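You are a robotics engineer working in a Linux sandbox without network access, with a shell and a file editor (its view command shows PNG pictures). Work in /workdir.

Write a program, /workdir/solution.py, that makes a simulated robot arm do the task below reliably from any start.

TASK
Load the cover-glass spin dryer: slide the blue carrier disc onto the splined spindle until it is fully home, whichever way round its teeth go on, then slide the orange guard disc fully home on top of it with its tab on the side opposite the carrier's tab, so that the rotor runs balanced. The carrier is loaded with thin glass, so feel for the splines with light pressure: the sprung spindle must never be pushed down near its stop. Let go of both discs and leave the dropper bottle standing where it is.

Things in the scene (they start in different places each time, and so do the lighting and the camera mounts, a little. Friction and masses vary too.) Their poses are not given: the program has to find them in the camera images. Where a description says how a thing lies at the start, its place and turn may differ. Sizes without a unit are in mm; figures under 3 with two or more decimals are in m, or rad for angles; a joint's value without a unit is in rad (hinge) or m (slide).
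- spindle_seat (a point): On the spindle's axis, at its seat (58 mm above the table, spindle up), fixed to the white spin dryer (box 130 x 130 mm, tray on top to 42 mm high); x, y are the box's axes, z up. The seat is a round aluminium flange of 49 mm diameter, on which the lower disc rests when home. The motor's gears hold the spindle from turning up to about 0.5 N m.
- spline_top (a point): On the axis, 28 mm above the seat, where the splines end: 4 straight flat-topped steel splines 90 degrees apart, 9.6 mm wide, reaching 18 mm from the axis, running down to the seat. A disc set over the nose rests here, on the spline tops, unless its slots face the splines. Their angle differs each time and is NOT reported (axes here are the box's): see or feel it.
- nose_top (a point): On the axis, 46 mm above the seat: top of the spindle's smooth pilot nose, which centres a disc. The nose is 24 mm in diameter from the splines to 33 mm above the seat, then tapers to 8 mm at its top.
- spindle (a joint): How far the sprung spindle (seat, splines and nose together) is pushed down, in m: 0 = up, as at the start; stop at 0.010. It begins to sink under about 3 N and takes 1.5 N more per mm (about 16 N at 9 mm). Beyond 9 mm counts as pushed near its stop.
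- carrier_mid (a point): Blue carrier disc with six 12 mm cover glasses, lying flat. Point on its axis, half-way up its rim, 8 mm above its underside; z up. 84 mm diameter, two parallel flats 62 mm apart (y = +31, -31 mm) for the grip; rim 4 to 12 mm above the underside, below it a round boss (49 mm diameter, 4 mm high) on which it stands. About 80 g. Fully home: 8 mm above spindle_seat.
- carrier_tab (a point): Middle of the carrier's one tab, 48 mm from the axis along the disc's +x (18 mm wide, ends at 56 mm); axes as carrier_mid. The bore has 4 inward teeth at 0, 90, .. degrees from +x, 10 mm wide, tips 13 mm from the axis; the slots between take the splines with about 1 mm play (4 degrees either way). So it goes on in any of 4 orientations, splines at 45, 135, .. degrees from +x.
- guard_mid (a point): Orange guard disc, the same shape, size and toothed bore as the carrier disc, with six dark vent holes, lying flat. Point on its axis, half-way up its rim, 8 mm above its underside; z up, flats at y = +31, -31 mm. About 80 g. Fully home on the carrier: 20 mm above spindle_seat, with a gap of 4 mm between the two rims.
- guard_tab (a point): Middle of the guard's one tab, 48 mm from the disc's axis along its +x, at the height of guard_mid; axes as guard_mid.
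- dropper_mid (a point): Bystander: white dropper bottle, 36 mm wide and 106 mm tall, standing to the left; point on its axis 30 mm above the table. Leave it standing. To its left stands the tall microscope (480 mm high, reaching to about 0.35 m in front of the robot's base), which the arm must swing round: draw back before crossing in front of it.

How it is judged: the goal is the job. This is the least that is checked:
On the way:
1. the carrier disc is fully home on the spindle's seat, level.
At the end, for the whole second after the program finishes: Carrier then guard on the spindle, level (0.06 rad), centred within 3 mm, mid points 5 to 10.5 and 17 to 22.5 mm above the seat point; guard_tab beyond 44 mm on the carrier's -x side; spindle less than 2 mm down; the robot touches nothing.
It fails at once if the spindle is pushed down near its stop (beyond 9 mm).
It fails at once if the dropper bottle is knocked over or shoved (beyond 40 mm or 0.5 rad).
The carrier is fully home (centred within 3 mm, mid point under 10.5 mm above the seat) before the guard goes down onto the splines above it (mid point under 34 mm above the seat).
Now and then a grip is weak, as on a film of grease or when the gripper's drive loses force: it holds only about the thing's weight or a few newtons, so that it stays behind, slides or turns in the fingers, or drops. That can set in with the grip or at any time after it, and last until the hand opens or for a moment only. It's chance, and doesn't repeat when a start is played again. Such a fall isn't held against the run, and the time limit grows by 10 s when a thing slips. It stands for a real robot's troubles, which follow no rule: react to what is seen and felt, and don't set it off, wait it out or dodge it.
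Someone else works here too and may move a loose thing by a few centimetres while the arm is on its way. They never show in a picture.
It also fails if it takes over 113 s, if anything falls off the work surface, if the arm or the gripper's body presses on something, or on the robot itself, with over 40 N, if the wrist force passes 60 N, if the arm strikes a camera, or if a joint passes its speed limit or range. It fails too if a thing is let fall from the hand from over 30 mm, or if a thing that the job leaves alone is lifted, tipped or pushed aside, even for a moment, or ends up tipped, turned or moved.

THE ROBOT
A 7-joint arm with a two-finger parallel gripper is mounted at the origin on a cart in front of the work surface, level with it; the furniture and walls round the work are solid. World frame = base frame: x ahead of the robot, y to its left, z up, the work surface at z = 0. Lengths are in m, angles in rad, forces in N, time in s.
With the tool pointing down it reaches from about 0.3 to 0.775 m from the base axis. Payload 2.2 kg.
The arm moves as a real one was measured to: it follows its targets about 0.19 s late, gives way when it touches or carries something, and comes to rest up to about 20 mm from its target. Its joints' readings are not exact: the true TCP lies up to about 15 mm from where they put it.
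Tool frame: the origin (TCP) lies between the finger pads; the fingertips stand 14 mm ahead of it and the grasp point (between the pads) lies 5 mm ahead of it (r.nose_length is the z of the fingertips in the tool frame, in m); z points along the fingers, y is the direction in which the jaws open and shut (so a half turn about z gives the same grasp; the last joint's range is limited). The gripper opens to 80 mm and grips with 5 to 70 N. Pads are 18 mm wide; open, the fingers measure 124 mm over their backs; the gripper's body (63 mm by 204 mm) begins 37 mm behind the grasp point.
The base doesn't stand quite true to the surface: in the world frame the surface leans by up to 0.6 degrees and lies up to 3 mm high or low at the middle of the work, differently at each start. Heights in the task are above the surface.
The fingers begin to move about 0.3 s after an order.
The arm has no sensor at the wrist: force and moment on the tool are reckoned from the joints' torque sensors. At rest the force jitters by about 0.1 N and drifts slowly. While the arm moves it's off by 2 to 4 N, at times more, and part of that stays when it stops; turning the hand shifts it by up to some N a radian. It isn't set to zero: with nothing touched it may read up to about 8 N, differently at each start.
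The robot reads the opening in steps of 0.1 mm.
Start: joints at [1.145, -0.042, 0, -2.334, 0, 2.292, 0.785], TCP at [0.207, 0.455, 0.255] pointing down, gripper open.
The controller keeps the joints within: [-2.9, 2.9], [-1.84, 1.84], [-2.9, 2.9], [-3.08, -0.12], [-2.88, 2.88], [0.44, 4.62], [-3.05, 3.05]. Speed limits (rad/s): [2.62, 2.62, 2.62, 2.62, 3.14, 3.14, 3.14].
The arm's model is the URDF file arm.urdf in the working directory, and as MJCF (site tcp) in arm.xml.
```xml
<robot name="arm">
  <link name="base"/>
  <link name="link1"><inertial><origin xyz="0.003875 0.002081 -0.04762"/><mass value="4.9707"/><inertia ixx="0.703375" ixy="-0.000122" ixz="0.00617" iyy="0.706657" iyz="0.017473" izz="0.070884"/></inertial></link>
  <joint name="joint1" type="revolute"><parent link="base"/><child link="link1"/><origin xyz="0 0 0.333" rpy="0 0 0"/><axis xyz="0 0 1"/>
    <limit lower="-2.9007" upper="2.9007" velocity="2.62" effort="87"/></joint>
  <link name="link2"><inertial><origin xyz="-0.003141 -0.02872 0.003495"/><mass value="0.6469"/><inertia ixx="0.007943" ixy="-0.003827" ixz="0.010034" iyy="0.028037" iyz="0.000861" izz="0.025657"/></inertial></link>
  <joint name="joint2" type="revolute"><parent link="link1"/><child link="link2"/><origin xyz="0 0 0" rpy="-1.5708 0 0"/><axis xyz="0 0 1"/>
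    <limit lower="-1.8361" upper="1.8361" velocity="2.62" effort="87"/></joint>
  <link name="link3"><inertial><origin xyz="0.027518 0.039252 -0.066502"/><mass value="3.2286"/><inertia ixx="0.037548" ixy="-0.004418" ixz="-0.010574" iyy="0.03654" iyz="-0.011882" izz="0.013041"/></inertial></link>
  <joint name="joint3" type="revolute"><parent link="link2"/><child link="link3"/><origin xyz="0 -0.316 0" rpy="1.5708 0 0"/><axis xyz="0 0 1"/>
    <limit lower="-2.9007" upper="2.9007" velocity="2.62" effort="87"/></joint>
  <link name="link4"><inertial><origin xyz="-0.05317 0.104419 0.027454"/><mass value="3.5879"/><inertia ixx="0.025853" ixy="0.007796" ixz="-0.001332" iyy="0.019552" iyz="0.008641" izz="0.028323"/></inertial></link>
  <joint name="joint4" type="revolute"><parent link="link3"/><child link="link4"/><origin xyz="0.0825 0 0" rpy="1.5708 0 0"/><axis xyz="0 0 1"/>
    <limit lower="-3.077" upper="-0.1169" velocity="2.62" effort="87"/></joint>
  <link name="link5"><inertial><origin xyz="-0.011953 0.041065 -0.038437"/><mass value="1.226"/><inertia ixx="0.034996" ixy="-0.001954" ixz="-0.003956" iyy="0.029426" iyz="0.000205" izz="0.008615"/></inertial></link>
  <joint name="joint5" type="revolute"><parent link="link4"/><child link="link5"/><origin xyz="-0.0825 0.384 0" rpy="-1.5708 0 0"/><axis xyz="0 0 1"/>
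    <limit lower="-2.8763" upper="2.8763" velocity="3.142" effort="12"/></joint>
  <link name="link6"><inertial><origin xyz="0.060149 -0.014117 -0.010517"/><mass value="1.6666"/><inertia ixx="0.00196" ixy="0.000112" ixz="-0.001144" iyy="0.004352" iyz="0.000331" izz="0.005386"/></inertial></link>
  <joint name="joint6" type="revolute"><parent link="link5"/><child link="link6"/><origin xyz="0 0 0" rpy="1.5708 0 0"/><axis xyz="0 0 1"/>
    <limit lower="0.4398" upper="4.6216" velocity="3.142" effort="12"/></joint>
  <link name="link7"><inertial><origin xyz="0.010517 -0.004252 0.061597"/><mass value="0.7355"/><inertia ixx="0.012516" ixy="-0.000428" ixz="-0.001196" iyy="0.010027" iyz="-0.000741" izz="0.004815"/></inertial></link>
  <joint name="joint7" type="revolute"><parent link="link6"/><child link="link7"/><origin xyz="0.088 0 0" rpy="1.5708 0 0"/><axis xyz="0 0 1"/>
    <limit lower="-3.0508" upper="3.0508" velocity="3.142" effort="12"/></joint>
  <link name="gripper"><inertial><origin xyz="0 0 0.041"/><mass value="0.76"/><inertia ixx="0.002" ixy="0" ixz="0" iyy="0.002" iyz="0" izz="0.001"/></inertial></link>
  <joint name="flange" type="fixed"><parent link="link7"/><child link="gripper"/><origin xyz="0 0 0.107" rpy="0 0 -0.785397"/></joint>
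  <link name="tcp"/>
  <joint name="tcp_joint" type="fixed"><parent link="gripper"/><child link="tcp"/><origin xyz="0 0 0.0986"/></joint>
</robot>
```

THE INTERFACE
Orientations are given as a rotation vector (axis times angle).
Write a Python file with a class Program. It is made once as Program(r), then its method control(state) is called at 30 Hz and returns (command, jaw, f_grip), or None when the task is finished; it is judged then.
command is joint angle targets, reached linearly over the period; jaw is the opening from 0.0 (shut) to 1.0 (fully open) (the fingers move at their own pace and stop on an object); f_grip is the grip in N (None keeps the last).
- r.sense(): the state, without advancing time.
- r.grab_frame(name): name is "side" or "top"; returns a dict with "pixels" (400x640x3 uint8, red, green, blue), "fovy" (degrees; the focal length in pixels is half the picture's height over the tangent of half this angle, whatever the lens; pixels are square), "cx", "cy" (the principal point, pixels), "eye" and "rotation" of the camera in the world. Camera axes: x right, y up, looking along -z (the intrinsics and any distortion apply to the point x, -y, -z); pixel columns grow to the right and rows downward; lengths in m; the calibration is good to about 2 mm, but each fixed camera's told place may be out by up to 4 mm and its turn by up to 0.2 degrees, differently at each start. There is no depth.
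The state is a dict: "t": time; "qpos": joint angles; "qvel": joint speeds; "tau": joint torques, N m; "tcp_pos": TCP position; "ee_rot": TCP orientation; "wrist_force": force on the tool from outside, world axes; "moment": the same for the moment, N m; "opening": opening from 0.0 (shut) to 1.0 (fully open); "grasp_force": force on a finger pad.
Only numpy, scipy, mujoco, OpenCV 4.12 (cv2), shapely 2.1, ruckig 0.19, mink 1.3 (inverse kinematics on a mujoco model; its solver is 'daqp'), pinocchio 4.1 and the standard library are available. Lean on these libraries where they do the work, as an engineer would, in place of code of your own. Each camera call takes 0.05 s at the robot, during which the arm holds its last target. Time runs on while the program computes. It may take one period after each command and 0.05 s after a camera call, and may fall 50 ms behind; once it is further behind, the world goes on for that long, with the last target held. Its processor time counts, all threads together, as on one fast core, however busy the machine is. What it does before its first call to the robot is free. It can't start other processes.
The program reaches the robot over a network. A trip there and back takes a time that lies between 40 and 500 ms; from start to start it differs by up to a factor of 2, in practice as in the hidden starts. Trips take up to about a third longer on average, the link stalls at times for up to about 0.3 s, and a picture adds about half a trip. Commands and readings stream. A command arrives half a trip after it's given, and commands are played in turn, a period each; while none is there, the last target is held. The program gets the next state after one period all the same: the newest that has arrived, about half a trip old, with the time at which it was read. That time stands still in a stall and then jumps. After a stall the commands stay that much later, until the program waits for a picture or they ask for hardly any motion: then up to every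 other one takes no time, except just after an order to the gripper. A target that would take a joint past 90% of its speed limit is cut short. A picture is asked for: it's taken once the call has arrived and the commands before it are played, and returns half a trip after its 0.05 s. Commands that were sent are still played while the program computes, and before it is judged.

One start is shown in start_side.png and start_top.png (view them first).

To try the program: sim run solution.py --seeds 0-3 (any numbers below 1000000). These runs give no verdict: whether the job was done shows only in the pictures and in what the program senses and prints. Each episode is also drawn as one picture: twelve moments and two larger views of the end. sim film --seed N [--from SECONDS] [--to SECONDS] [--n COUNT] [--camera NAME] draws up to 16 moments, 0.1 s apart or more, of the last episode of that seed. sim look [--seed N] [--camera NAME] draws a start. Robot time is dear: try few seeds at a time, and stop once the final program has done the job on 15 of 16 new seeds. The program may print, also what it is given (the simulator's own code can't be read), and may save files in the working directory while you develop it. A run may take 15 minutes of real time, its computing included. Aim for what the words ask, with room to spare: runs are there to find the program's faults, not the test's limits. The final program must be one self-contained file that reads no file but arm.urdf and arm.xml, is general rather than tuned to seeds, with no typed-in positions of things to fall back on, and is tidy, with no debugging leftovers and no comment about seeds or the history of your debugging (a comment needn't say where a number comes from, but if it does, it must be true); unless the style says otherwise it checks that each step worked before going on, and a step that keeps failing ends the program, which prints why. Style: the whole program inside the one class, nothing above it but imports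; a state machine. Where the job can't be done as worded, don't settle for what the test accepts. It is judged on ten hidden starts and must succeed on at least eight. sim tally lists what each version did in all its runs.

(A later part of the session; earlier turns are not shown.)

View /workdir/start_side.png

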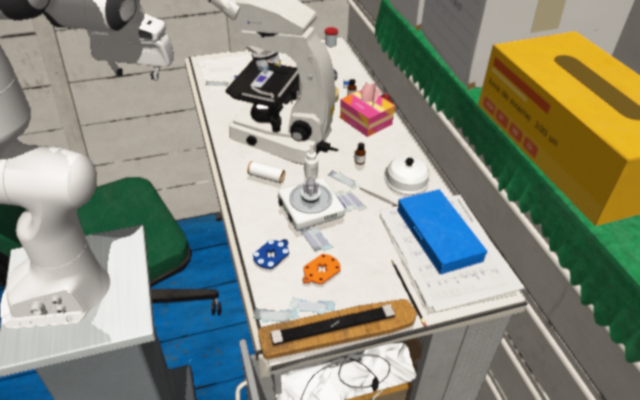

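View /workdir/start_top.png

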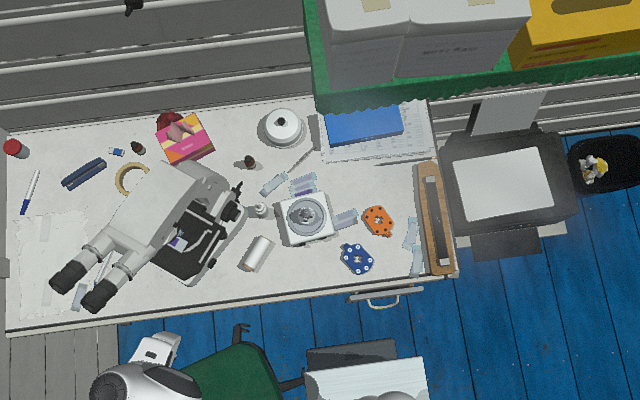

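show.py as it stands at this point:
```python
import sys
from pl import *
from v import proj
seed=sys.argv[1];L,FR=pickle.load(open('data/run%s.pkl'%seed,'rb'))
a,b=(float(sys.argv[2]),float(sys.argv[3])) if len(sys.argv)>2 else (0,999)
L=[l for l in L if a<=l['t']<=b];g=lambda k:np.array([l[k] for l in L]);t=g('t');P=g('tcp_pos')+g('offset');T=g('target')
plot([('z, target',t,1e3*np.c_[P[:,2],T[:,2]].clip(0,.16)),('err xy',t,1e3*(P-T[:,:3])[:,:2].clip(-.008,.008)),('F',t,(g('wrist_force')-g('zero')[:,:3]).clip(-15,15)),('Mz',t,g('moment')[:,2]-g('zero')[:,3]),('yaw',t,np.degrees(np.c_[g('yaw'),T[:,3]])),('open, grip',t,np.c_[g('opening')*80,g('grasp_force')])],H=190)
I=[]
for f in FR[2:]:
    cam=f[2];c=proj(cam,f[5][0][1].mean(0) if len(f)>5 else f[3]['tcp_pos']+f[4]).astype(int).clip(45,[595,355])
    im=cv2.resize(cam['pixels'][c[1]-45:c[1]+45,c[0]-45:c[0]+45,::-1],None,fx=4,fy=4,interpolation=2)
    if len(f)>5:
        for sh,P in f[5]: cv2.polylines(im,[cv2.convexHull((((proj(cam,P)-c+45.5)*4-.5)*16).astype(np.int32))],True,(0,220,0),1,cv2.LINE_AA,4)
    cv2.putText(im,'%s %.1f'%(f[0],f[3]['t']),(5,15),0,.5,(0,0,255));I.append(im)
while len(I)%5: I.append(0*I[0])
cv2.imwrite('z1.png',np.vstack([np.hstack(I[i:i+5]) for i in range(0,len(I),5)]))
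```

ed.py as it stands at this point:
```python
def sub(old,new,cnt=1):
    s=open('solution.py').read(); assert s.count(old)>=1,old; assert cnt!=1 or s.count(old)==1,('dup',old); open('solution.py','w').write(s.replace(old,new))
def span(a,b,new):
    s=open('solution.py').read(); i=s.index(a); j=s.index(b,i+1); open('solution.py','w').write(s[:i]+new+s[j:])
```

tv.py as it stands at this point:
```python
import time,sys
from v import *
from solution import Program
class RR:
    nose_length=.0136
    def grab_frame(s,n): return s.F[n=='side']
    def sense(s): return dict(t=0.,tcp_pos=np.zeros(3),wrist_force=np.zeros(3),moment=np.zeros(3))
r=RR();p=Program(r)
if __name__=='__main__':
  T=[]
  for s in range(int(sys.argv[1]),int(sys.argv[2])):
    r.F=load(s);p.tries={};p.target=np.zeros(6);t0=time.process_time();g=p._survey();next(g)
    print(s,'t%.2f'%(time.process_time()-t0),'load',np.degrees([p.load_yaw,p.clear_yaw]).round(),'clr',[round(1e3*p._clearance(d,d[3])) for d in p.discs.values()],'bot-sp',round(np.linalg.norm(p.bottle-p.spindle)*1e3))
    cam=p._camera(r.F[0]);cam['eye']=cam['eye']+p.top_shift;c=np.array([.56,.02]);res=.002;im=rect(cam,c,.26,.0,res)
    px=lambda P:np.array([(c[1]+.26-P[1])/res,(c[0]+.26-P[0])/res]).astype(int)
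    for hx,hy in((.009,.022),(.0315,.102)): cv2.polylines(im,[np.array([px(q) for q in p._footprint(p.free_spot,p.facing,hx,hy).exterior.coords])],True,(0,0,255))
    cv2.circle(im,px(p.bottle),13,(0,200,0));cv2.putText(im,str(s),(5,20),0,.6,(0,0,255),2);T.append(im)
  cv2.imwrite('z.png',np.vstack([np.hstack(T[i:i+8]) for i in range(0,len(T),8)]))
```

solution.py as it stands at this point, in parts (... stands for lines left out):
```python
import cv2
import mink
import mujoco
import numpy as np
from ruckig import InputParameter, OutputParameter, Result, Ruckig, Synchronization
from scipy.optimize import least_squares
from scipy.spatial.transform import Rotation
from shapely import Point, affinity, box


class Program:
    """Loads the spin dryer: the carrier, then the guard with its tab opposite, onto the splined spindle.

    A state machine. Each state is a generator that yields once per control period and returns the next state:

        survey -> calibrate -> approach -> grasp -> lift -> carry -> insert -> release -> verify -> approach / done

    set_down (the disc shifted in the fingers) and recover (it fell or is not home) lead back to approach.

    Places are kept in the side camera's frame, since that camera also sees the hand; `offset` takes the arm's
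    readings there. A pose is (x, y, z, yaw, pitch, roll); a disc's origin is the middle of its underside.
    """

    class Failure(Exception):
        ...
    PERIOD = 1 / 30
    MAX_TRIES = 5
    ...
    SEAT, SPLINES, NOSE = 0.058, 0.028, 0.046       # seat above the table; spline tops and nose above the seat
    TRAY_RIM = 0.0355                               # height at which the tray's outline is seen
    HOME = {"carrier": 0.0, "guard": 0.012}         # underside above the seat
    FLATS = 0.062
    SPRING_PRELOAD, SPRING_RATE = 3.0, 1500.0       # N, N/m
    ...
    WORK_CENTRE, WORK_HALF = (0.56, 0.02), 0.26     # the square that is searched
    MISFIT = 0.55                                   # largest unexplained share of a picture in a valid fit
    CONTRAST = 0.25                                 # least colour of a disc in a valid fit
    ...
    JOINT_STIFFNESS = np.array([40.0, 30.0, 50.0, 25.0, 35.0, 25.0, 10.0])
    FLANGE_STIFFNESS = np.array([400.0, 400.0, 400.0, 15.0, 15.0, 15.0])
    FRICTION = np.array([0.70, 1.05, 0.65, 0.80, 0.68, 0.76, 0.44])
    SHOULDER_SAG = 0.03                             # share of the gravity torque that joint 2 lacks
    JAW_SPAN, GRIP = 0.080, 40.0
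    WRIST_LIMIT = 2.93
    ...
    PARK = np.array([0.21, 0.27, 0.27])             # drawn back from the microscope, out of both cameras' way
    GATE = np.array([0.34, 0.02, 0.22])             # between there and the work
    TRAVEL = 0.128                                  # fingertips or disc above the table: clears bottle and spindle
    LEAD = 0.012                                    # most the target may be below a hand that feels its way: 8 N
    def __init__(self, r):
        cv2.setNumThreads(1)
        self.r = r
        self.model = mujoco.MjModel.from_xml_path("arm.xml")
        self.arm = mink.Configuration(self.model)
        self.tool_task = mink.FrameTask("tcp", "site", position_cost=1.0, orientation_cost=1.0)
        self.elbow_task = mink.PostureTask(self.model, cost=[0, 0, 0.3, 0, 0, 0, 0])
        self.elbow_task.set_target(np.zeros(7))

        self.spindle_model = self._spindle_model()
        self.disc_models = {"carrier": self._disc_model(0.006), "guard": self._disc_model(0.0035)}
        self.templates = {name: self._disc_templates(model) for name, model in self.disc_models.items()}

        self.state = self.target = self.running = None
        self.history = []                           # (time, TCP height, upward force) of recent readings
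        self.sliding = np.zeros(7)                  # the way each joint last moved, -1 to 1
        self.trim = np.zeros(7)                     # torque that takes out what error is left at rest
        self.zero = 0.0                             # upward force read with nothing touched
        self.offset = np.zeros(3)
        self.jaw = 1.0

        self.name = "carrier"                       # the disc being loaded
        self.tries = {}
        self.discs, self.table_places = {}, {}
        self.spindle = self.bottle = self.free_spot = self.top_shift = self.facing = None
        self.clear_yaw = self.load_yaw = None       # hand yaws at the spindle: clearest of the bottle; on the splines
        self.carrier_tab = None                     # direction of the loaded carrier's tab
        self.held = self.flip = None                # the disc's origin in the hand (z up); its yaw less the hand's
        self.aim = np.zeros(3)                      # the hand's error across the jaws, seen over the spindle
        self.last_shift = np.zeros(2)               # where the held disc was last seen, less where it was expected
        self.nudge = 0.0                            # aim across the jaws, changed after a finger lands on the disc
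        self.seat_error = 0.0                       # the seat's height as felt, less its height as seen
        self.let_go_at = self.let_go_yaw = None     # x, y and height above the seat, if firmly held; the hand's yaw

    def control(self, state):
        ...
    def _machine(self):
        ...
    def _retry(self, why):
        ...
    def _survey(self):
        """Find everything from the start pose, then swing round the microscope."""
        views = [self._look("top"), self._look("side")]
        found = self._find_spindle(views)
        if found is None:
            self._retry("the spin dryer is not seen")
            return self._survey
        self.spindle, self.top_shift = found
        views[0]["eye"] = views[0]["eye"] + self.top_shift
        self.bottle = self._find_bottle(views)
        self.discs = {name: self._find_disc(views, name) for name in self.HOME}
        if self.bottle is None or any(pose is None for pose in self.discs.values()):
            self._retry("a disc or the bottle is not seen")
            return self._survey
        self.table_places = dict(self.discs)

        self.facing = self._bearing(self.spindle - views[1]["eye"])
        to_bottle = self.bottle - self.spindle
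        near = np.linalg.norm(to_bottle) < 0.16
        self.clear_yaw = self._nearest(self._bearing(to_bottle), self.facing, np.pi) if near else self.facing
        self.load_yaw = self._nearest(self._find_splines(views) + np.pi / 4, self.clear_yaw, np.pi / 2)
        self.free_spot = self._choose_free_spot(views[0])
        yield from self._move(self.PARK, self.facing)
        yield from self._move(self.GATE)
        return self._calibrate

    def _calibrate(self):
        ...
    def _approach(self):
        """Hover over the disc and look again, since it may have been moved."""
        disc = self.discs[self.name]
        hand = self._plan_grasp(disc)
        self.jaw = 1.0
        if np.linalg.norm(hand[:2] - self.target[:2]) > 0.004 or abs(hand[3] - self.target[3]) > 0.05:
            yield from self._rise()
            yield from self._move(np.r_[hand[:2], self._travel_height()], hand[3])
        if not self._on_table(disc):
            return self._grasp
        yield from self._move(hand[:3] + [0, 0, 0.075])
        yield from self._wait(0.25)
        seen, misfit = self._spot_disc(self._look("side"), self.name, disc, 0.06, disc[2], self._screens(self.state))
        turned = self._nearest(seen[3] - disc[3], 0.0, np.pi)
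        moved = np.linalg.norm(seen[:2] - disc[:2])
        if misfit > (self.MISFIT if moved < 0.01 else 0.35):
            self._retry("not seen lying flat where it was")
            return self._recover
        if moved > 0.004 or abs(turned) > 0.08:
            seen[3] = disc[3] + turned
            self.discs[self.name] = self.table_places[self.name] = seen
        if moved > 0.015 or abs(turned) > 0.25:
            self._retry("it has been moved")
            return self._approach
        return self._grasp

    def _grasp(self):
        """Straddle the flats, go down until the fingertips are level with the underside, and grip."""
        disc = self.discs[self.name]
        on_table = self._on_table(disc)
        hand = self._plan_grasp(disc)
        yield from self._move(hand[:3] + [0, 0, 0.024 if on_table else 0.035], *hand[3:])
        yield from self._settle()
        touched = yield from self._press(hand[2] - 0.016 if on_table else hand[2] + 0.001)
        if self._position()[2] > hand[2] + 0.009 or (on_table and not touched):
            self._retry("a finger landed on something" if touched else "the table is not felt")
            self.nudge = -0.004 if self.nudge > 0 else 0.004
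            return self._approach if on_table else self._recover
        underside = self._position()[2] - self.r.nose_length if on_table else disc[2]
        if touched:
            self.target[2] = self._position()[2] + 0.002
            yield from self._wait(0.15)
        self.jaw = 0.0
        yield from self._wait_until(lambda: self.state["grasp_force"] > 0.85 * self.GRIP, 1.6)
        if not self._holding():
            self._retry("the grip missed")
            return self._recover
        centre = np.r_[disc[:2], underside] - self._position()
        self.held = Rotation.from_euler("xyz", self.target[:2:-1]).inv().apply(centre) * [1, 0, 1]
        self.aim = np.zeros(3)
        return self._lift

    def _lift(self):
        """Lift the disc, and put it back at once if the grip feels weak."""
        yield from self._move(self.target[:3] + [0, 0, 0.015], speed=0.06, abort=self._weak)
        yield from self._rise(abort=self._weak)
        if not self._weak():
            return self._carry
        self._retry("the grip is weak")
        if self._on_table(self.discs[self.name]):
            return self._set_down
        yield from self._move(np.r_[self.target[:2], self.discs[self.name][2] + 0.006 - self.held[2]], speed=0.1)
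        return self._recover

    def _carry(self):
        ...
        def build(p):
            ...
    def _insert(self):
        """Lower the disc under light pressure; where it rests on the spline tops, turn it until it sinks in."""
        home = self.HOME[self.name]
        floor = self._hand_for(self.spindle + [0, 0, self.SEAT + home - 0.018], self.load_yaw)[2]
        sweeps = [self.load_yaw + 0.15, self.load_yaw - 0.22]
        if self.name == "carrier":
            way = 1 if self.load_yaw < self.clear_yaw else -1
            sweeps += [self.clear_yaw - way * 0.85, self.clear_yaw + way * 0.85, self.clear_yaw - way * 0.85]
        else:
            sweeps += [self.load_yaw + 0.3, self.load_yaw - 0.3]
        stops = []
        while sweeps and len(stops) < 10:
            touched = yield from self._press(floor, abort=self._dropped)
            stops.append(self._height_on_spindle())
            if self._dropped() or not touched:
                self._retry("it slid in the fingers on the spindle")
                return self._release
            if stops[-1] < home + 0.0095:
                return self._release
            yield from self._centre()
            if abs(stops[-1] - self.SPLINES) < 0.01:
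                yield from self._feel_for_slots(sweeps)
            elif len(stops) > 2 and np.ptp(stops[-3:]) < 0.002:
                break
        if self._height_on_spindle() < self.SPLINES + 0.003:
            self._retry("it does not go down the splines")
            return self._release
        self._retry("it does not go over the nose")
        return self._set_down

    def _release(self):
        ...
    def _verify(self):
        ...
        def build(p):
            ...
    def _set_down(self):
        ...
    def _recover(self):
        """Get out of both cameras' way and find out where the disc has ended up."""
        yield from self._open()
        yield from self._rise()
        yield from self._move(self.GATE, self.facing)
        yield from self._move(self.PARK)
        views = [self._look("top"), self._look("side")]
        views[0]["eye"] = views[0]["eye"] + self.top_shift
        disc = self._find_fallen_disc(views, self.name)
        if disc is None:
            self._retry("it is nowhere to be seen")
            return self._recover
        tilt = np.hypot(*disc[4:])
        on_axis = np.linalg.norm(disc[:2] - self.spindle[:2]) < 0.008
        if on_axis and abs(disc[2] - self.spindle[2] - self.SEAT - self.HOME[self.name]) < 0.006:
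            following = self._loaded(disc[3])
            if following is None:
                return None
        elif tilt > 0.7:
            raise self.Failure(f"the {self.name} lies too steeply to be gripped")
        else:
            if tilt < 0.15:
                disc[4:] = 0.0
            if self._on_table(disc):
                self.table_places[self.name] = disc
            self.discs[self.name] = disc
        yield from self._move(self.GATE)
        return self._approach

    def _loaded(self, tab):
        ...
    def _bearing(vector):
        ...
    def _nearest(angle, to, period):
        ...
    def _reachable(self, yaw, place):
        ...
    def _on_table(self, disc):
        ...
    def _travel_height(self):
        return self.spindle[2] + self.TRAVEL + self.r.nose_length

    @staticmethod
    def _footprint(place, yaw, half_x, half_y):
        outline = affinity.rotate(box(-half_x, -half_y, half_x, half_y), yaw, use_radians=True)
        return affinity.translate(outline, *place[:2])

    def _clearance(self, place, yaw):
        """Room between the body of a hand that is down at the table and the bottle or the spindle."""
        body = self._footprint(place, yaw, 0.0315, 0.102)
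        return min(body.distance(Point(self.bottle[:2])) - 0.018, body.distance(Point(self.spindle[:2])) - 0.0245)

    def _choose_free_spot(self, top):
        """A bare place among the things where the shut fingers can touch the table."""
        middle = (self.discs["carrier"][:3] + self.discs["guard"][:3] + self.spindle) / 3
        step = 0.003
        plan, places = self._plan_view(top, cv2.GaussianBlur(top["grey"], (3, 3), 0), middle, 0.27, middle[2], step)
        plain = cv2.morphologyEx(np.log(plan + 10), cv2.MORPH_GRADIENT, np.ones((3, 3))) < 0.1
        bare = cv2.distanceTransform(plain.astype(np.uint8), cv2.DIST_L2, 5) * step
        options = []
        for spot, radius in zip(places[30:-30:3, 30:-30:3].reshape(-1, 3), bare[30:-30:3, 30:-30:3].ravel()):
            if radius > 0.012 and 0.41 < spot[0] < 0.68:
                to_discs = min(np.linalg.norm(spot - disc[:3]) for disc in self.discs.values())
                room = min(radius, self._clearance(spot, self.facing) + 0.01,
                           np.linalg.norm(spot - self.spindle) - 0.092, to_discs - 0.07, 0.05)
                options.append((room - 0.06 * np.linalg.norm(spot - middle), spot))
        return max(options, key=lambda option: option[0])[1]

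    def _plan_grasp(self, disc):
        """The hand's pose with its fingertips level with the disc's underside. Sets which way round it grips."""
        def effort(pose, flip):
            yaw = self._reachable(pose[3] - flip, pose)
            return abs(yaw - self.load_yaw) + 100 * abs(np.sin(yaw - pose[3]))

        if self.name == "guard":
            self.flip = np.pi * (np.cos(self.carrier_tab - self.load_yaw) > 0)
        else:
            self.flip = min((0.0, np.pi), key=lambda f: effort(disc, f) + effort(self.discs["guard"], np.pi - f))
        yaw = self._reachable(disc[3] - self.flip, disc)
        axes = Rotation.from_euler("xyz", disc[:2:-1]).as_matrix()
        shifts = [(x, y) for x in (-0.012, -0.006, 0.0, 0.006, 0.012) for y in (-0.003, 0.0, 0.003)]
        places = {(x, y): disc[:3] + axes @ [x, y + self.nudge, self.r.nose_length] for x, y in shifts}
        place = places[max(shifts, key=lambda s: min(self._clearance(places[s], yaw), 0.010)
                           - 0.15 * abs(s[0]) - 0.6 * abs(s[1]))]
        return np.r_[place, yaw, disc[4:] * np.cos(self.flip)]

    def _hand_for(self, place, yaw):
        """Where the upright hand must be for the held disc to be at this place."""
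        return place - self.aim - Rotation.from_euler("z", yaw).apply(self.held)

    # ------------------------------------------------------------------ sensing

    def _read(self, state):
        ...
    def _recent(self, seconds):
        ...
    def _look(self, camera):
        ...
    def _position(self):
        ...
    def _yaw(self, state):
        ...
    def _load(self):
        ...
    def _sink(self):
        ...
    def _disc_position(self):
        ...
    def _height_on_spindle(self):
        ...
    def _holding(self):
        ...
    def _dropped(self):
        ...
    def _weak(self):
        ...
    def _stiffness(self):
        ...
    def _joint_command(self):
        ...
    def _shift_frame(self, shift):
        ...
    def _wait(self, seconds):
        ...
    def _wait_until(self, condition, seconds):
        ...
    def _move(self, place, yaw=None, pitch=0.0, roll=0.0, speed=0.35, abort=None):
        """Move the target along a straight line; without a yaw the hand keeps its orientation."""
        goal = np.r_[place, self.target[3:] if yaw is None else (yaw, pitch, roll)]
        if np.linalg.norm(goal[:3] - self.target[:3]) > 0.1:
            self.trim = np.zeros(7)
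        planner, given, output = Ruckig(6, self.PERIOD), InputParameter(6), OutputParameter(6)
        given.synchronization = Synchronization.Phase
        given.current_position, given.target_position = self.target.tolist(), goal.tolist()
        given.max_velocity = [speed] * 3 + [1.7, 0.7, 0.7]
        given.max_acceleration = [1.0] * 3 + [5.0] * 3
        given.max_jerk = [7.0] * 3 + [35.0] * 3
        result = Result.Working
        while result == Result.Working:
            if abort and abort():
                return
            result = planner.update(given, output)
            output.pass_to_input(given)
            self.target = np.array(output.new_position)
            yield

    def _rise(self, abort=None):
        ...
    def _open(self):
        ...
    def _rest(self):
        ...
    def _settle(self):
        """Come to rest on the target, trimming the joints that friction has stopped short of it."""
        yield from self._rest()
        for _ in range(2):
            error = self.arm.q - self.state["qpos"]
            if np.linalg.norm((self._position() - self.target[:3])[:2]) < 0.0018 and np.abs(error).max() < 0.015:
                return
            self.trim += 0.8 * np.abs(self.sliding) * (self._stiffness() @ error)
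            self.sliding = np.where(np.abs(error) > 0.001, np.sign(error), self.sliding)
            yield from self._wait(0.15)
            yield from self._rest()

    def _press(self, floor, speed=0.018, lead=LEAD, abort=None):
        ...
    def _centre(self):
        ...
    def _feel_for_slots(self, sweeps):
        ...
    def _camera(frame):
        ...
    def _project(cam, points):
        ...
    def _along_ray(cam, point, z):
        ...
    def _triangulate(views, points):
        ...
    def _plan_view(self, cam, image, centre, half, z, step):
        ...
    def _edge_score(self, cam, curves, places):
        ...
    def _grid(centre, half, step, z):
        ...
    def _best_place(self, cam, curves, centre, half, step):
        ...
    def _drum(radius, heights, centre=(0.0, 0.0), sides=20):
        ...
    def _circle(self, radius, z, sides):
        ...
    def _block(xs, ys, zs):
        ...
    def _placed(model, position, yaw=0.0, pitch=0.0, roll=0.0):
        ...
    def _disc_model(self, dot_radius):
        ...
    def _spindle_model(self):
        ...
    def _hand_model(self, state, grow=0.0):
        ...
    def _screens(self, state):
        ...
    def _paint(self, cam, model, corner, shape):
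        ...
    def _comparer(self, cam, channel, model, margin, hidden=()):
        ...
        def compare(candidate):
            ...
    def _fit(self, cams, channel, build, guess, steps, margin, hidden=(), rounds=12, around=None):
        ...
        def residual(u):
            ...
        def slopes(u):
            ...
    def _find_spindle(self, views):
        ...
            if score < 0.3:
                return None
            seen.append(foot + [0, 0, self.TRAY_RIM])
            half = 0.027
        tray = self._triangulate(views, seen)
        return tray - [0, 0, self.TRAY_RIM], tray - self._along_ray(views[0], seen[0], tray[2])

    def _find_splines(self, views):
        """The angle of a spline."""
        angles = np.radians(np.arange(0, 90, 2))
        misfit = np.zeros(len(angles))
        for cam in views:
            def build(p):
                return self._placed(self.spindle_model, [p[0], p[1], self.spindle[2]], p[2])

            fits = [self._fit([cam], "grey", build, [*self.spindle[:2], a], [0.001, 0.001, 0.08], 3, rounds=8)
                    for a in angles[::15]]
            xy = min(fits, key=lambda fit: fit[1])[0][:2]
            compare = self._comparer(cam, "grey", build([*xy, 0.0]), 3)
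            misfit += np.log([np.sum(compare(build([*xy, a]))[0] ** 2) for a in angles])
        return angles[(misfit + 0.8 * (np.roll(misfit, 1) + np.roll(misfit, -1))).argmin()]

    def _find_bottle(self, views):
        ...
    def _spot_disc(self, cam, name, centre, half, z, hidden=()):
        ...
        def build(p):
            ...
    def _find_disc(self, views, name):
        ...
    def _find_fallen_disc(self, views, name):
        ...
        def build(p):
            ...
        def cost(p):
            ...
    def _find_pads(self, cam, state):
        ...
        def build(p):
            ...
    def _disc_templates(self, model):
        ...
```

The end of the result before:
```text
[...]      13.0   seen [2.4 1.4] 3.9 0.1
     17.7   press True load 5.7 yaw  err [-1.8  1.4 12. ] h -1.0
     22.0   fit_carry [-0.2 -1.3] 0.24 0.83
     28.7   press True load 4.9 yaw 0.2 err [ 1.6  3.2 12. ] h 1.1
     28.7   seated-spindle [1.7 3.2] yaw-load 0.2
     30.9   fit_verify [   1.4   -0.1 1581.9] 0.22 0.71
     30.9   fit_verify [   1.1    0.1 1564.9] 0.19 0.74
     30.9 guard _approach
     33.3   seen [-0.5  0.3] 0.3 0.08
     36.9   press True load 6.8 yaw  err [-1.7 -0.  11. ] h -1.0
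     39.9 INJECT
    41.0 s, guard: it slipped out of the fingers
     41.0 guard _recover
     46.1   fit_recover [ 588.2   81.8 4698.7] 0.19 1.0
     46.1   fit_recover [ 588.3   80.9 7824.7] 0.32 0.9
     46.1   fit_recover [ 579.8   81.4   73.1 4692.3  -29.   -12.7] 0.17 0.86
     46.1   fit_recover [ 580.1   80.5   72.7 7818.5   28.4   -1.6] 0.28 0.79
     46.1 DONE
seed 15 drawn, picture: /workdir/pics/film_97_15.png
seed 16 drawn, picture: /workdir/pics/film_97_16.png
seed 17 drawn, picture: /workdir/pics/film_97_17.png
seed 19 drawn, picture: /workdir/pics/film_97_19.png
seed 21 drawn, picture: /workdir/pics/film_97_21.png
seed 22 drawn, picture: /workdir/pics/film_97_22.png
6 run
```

```bash
cd /workdir; python show.py 19 42 56; python - <<'E'
import cv2,numpy as np
cv2.imwrite('za.png',np.hstack([cv2.imread('pics/film_97_%d.png'%s)[675:,:] for s in (19,)]+[cv2.imread('pics/film_97_21.png')[675:,:600]]))
E
sim film --seed 19 --from 47 --to 49.3 --n 4
```

View /workdir/za.png

View /workdir/z.png

View /workdir/z1.png

```text
picture: /workdir/pics/part_1_19.png
```

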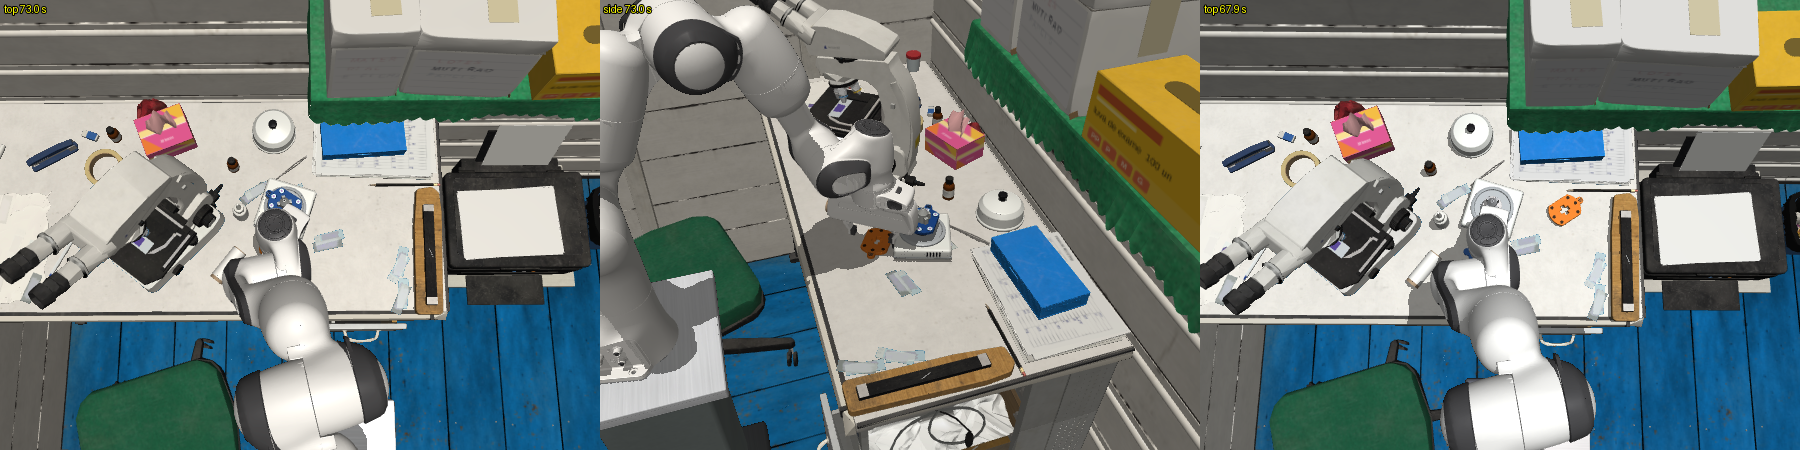

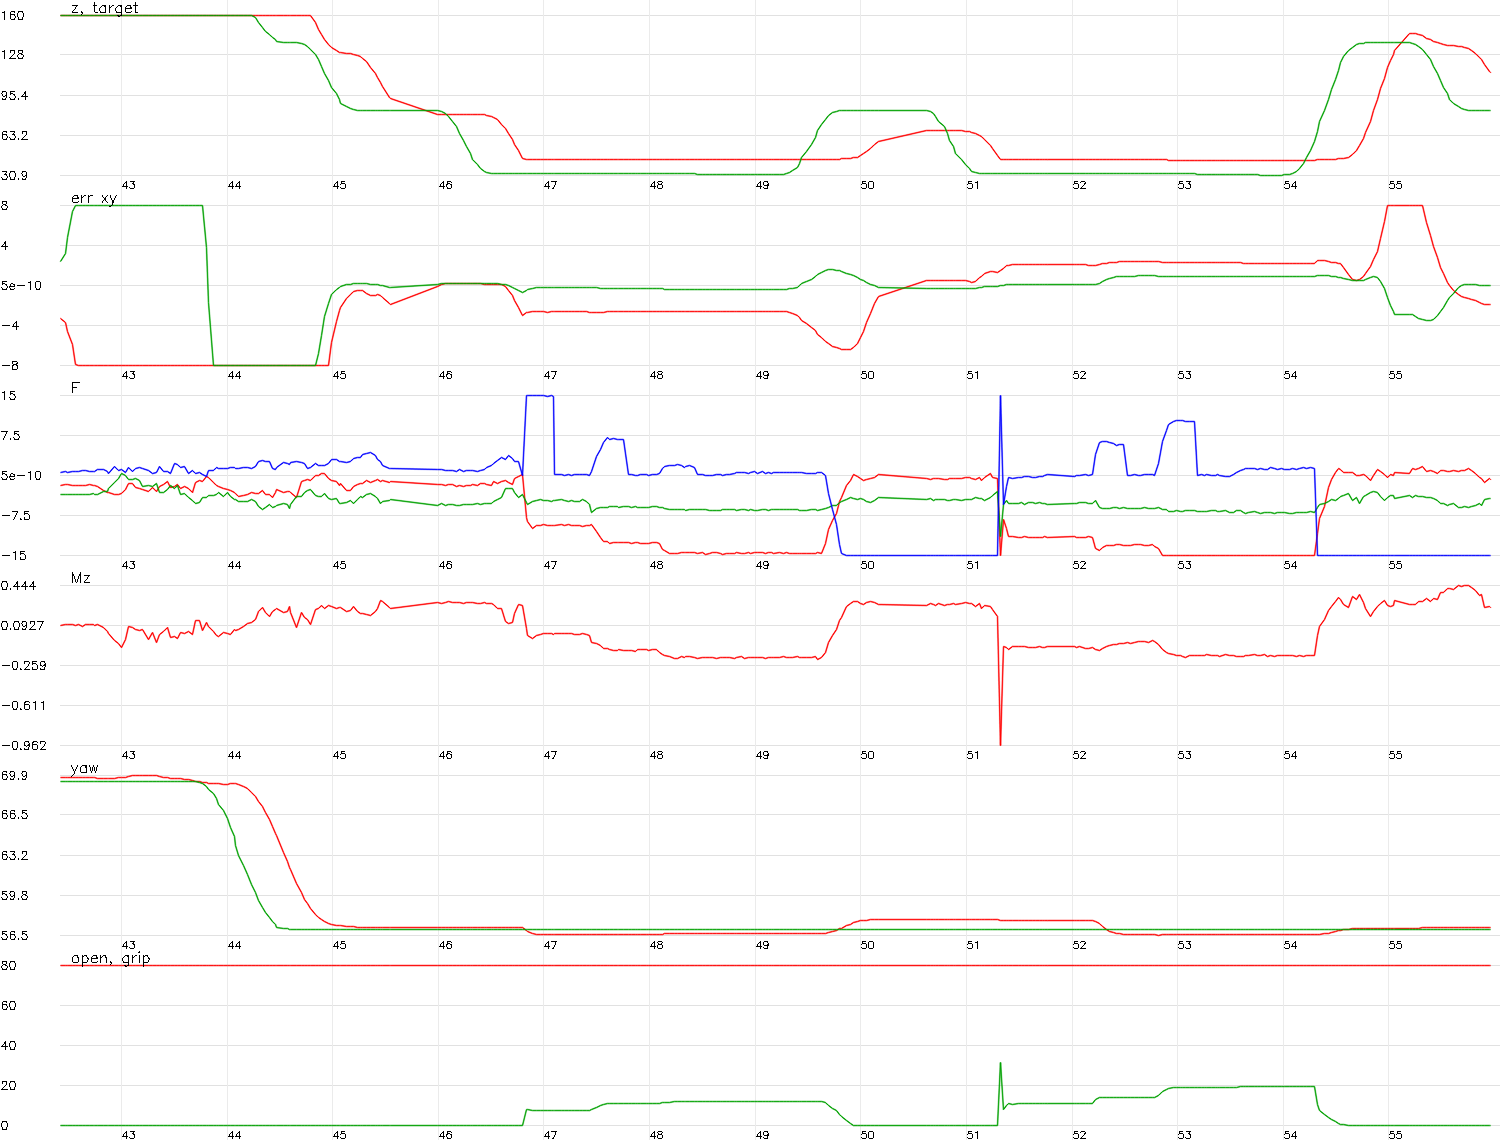

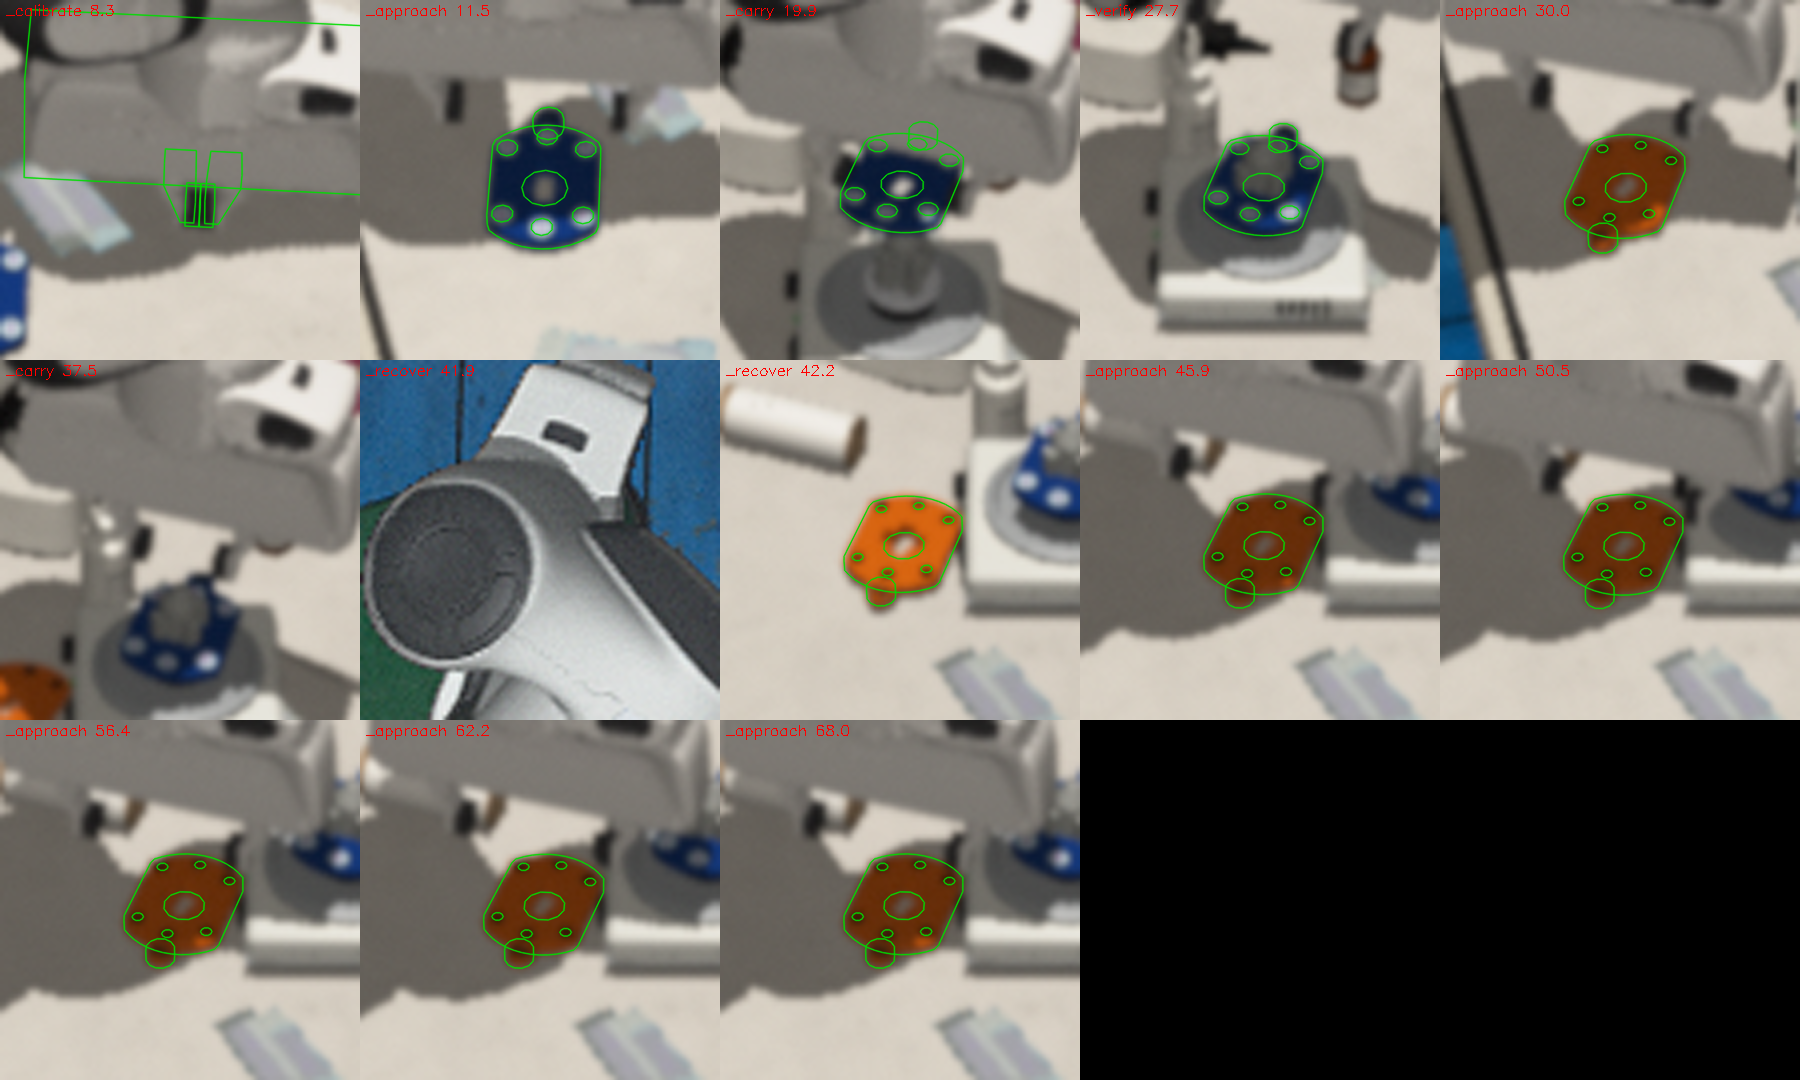

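```bash
cd /workdir; python - <<'E'
from ed import *
sub("from shapely import Point, affinity, box","from shapely import MultiPoint, Point, affinity, box")
span("    def _clearance","    def _choose_free_spot",'''    def _obstacles(self):
        """Outlines of what is in the way of the fingers, and of what is tall enough to meet the hand's body."""
        bottle = Point(self.bottle[:2]).buffer(0.018)
        low = [bottle, self._footprint(self.spindle, self.box_yaw, 0.065, 0.065)]
        tall = [bottle, Point(self.spindle[:2]).buffer(0.0245)]
        if self.name == "carrier":
            low.append(Point(self.discs["guard"][:2]).buffer(0.034))
        else:
            rim = self._footprint(self.spindle, self.carrier_tab, 0.042, 0.031) & Point(self.spindle[:2]).buffer(0.042)
            tab = Point(self.spindle[:2] + 0.047 * np.array([np.cos(self.carrier_tab), np.sin(self.carrier_tab)]))
            tall += [rim, tab.buffer(0.009)]
        return low, tall

    def _clearance(self, place, yaw, obstacles, reach=0.06):
        """Room round a hand that is down at the table, its fingers reaching this far out. Below 0: overlap."""
        inset = 0.008
        fingers = self._footprint(place, yaw, 0.01 - inset, reach - inset)
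        body = self._footprint(place, yaw, 0.0315 - inset, 0.102 - inset)
        return min(fingers.distance(obstacles[0]).min(), body.distance(obstacles[1]).min()) - inset

''')
sub("        options = []\n        for spot, radius","        obstacles, options = self._obstacles(), []\n        for spot, radius")
sub("self._clearance(spot, self.facing) + 0.01,\n                           np.linalg.norm(spot - self.spindle) - 0.092, to_discs - 0.07, 0.05)","self._clearance(spot, self.facing, obstacles, 0.022) + 0.01, to_discs - 0.07, 0.05)")
span("        shifts = [(x, y) for x in","    def _hand_for",'''        obstacles = self._obstacles()
        options = []
        for x in (-0.012, -0.006, 0.0, 0.006, 0.012):
            for y in (-0.003, 0.0, 0.003):
                place = disc[:3] + axes @ [x, y + self.nudge, self.r.nose_length]
                room = self._clearance(place, yaw, obstacles) if self._on_table(disc) else 0.01
                options.append((min(room, 0.01) - 0.15 * abs(x) - 0.6 * abs(y), place, room))
        _, place, room = max(options, key=lambda option: option[0])
        return np.r_[place, yaw, disc[4:] * np.cos(self.flip)], room

    def _plan_drag(self, disc):
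        """Where to drag a crowded disc so that it can be gripped, and the hand's yaw on the way."""
        obstacles = self._obstacles()
        gaps = np.minimum(Point(disc[:2]).distance(obstacles[0]) - 0.002, 0.06)
        options = []
        for angle in np.radians(np.arange(0, 360, 15)):
            for length in (0.03, 0.045, 0.06):
                path = disc[:3] + np.outer([0.3, 0.6, 1.0], [length * np.cos(angle), length * np.sin(angle), 0.0])
                if self.open_table.contains(Point(path[-1, :2])) and all(
                        (Point(place[:2]).distance(obstacles[0]) > gaps).all() for place in path):
                    options.append((min(self._clearance(path[-1], disc[3], obstacles), 0.025) - 0.1 * length, path[-1]))
        if not options:
            raise self.Failure(f"the {self.name} is hemmed in")
        goal = max(options, key=lambda option: option[0])[1]
        yaws = self.facing + np.radians(sorted(range(-90, 90, 10), key=abs))
        return goal, max(yaws, key=lambda yaw: min(0.025, *(self._clearance(place, yaw, obstacles, 0.022)
                                                           for place in (disc, goal))))

''')
sub('''"""The hand's pose with its fingertips level with the disc's underside. Sets which way round it grips."""''','''"""The hand's pose, fingertips level with the disc's underside, and the room round it. Sets `flip`."""''')
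sub("        hand = self._plan_grasp(disc)\n        self.jaw = 1.0","        hand, _ = self._plan_grasp(disc)\n        self.jaw = 1.0")
sub('''        hand = self._plan_grasp(disc)
        yield from self._move(hand[:3] + [0, 0, 0.024 if on_table else 0.035], *hand[3:])
''','''        hand, room = self._plan_grasp(disc)
        if room < 0.003:
            self._retry("there is no room for the hand")
            return self._drag
        yield from self._move(hand[:3] + [0, 0, 0.024 if on_table and room > 0.009 else 0.05], *hand[3:])
''')
sub('''            self.nudge = -0.004 if self.nudge > 0 else 0.004
''','''            if on_table and self._position()[2] > hand[2] + 0.018:
                return self._drag
            self.nudge = -0.004 if self.nudge > 0 else 0.004
''')
sub('''    def _lift(self):''','''    def _drag(self):
        """Hook the shut fingertips into the bore and slide the disc to where there is room to grip it."""
        disc = self.discs[self.name]
        goal, yaw = self._plan_drag(disc)
        hooked = np.array([0, 0, self.r.nose_length + 0.005])
        self.jaw = 0.0
        yield from self._rise()
        yield from self._move(np.r_[disc[:2], self.target[2]], yaw)
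        yield from self._wait_until(lambda: self.state["opening"] < 0.3, 2.0)
        yield from self._move(disc[:3] + hooked + [0, 0, 0.022], speed=0.2)
        yield from self._settle()
        yield from self._press(disc[2] + hooked[2])
        if self._position()[2] < disc[2] + hooked[2] + 0.013:
            yield from self._move(np.r_[goal[:2], self.target[2]], speed=0.05)
            yield from self._wait(0.2)
            self.discs[self.name] = self.table_places[self.name] = np.r_[goal, disc[3:]]
        yield from self._rise()
        return self._approach

    def _lift(self):''')
sub("        self.table_places = dict(self.discs)\n","        self.table_places = dict(self.discs)\n        self.box_yaw = self._find_box_yaw(views[0])\n")
sub("        yield from self._move(self.PARK, self.facing)\n","""        known = [self.free_spot, self.spindle, *self.discs.values()]
        self.open_table = MultiPoint([place[:2] for place in known]).convex_hull.buffer(0.025)
        yield from self._move(self.PARK, self.facing)
""")
sub("        self.spindle = self.bottle = self.free_spot = self.top_shift = self.facing = None\n","""        self.spindle = self.box_yaw = self.bottle = None
        self.free_spot = self.open_table = None     # a bare place to touch; the area where a disc may be put
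        self.top_shift = None                       # makes the top camera agree with the side camera
        self.facing = None                          # hand yaw at which the side camera sees between the jaws
""")
sub('''    def _find_splines(self''','''    def _find_box_yaw(self, top):
        """The turn of the dryer's square box."""
        span = np.linspace(-0.055, 0.055, 12)
        side = np.c_[np.full(12, 0.065), span, np.full(12, self.TRAY_RIM)]

        def score(yaw):
            sides = [Rotation.from_euler("z", yaw + k * np.pi / 2).apply(side) for k in range(4)]
            return self._edge_score(top, sides, self.spindle[None])[0]

        return max(np.radians(np.arange(0, 90, 3)), key=score)

    def _find_splines(self''')
sub("            if tilt < 0.15:","            if tilt < (0.3 if disc[2] < self.spindle[2] + 0.004 else 0.15):")
sub("self.target[:3]) > 0.1:","self.target[:3]) > 0.03:")
sub("self.trim += 0.8 * np.abs(self.sliding) * (self._stiffness() @ error)","self.trim = np.clip(self.trim + 0.8 * np.abs(self.sliding) * (self._stiffness() @ error), -1.0, 1.0)")
sub("""    set_down (the disc shifted in the fingers) and recover (it fell or is not home) lead back to approach.""","""    drag (no room to grip the disc), set_down (it is badly held) and recover (it fell, or is not home) lead back
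    to approach.""")
sub("if self._height_on_spindle() < self.SPLINES + 0.003:","if self._height_on_spindle() < self.SPLINES + 0.007:")
E
sed -i "s/'clr',\[round(1e3\*s._clearance(d,d\[3\])) for d in s.discs.values()\]/''/" dbg.txt
cat > t4.py <<'E'
from tv import *
T=[]
for s in range(64):
    r.F=load(s);p.tries={};p.name='carrier';p.target=np.zeros(6);t0=time.process_time();next(p._survey());t=time.process_time()-t0
    a=p._plan_grasp(p.discs['carrier'])[1];p.carrier_tab=p.load_yaw+p.flip;p.name='guard';t0=time.process_time();b=p._plan_grasp(p.discs['guard'])[1];t1=time.process_time()-t0
    if min(a,b)<.015: print(s,round(a*1e3),round(b*1e3),'%.2f %.3f'%(t,t1))
    cam=p._camera(r.F[0]);cam['eye']=cam['eye']+p.top_shift;c=np.array([.55,.02]);res=.0022;im=rect(cam,c,.22,.035+p.spindle[2],res)
    px=lambda P:np.array([(c[1]+.22-P[1])/res,(c[0]+.22-P[0])/res]).astype(int)
    for g in (p._obstacles()[0][1],p._footprint(p.free_spot,p.facing,.009,.022)): cv2.polylines(im,[np.array([px(q) for q in g.exterior.coords])],True,(0,0,255))
    T.append(im)
cv2.imwrite('z.png',np.vstack([np.hstack(T[i:i+8]) for i in range(0,len(T),8)]))
E
python t4.py
```

View /workdir/z.png

```text
0 70 10 0.46 0.002
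1 129 10 0.46 0.002
6 43 -8 0.46 0.002
12 108 14 0.47 0.002
13 12 174 0.47 0.002
18 10 14 0.44 0.002
30 11 22 0.48 0.002
32 10 53 0.49 0.002
37 11 164 0.48 0.002
39 67 11 0.45 0.002
44 21 10 0.45 0.002
50 87 4 0.47 0.002
55 10 51 0.46 0.002
```

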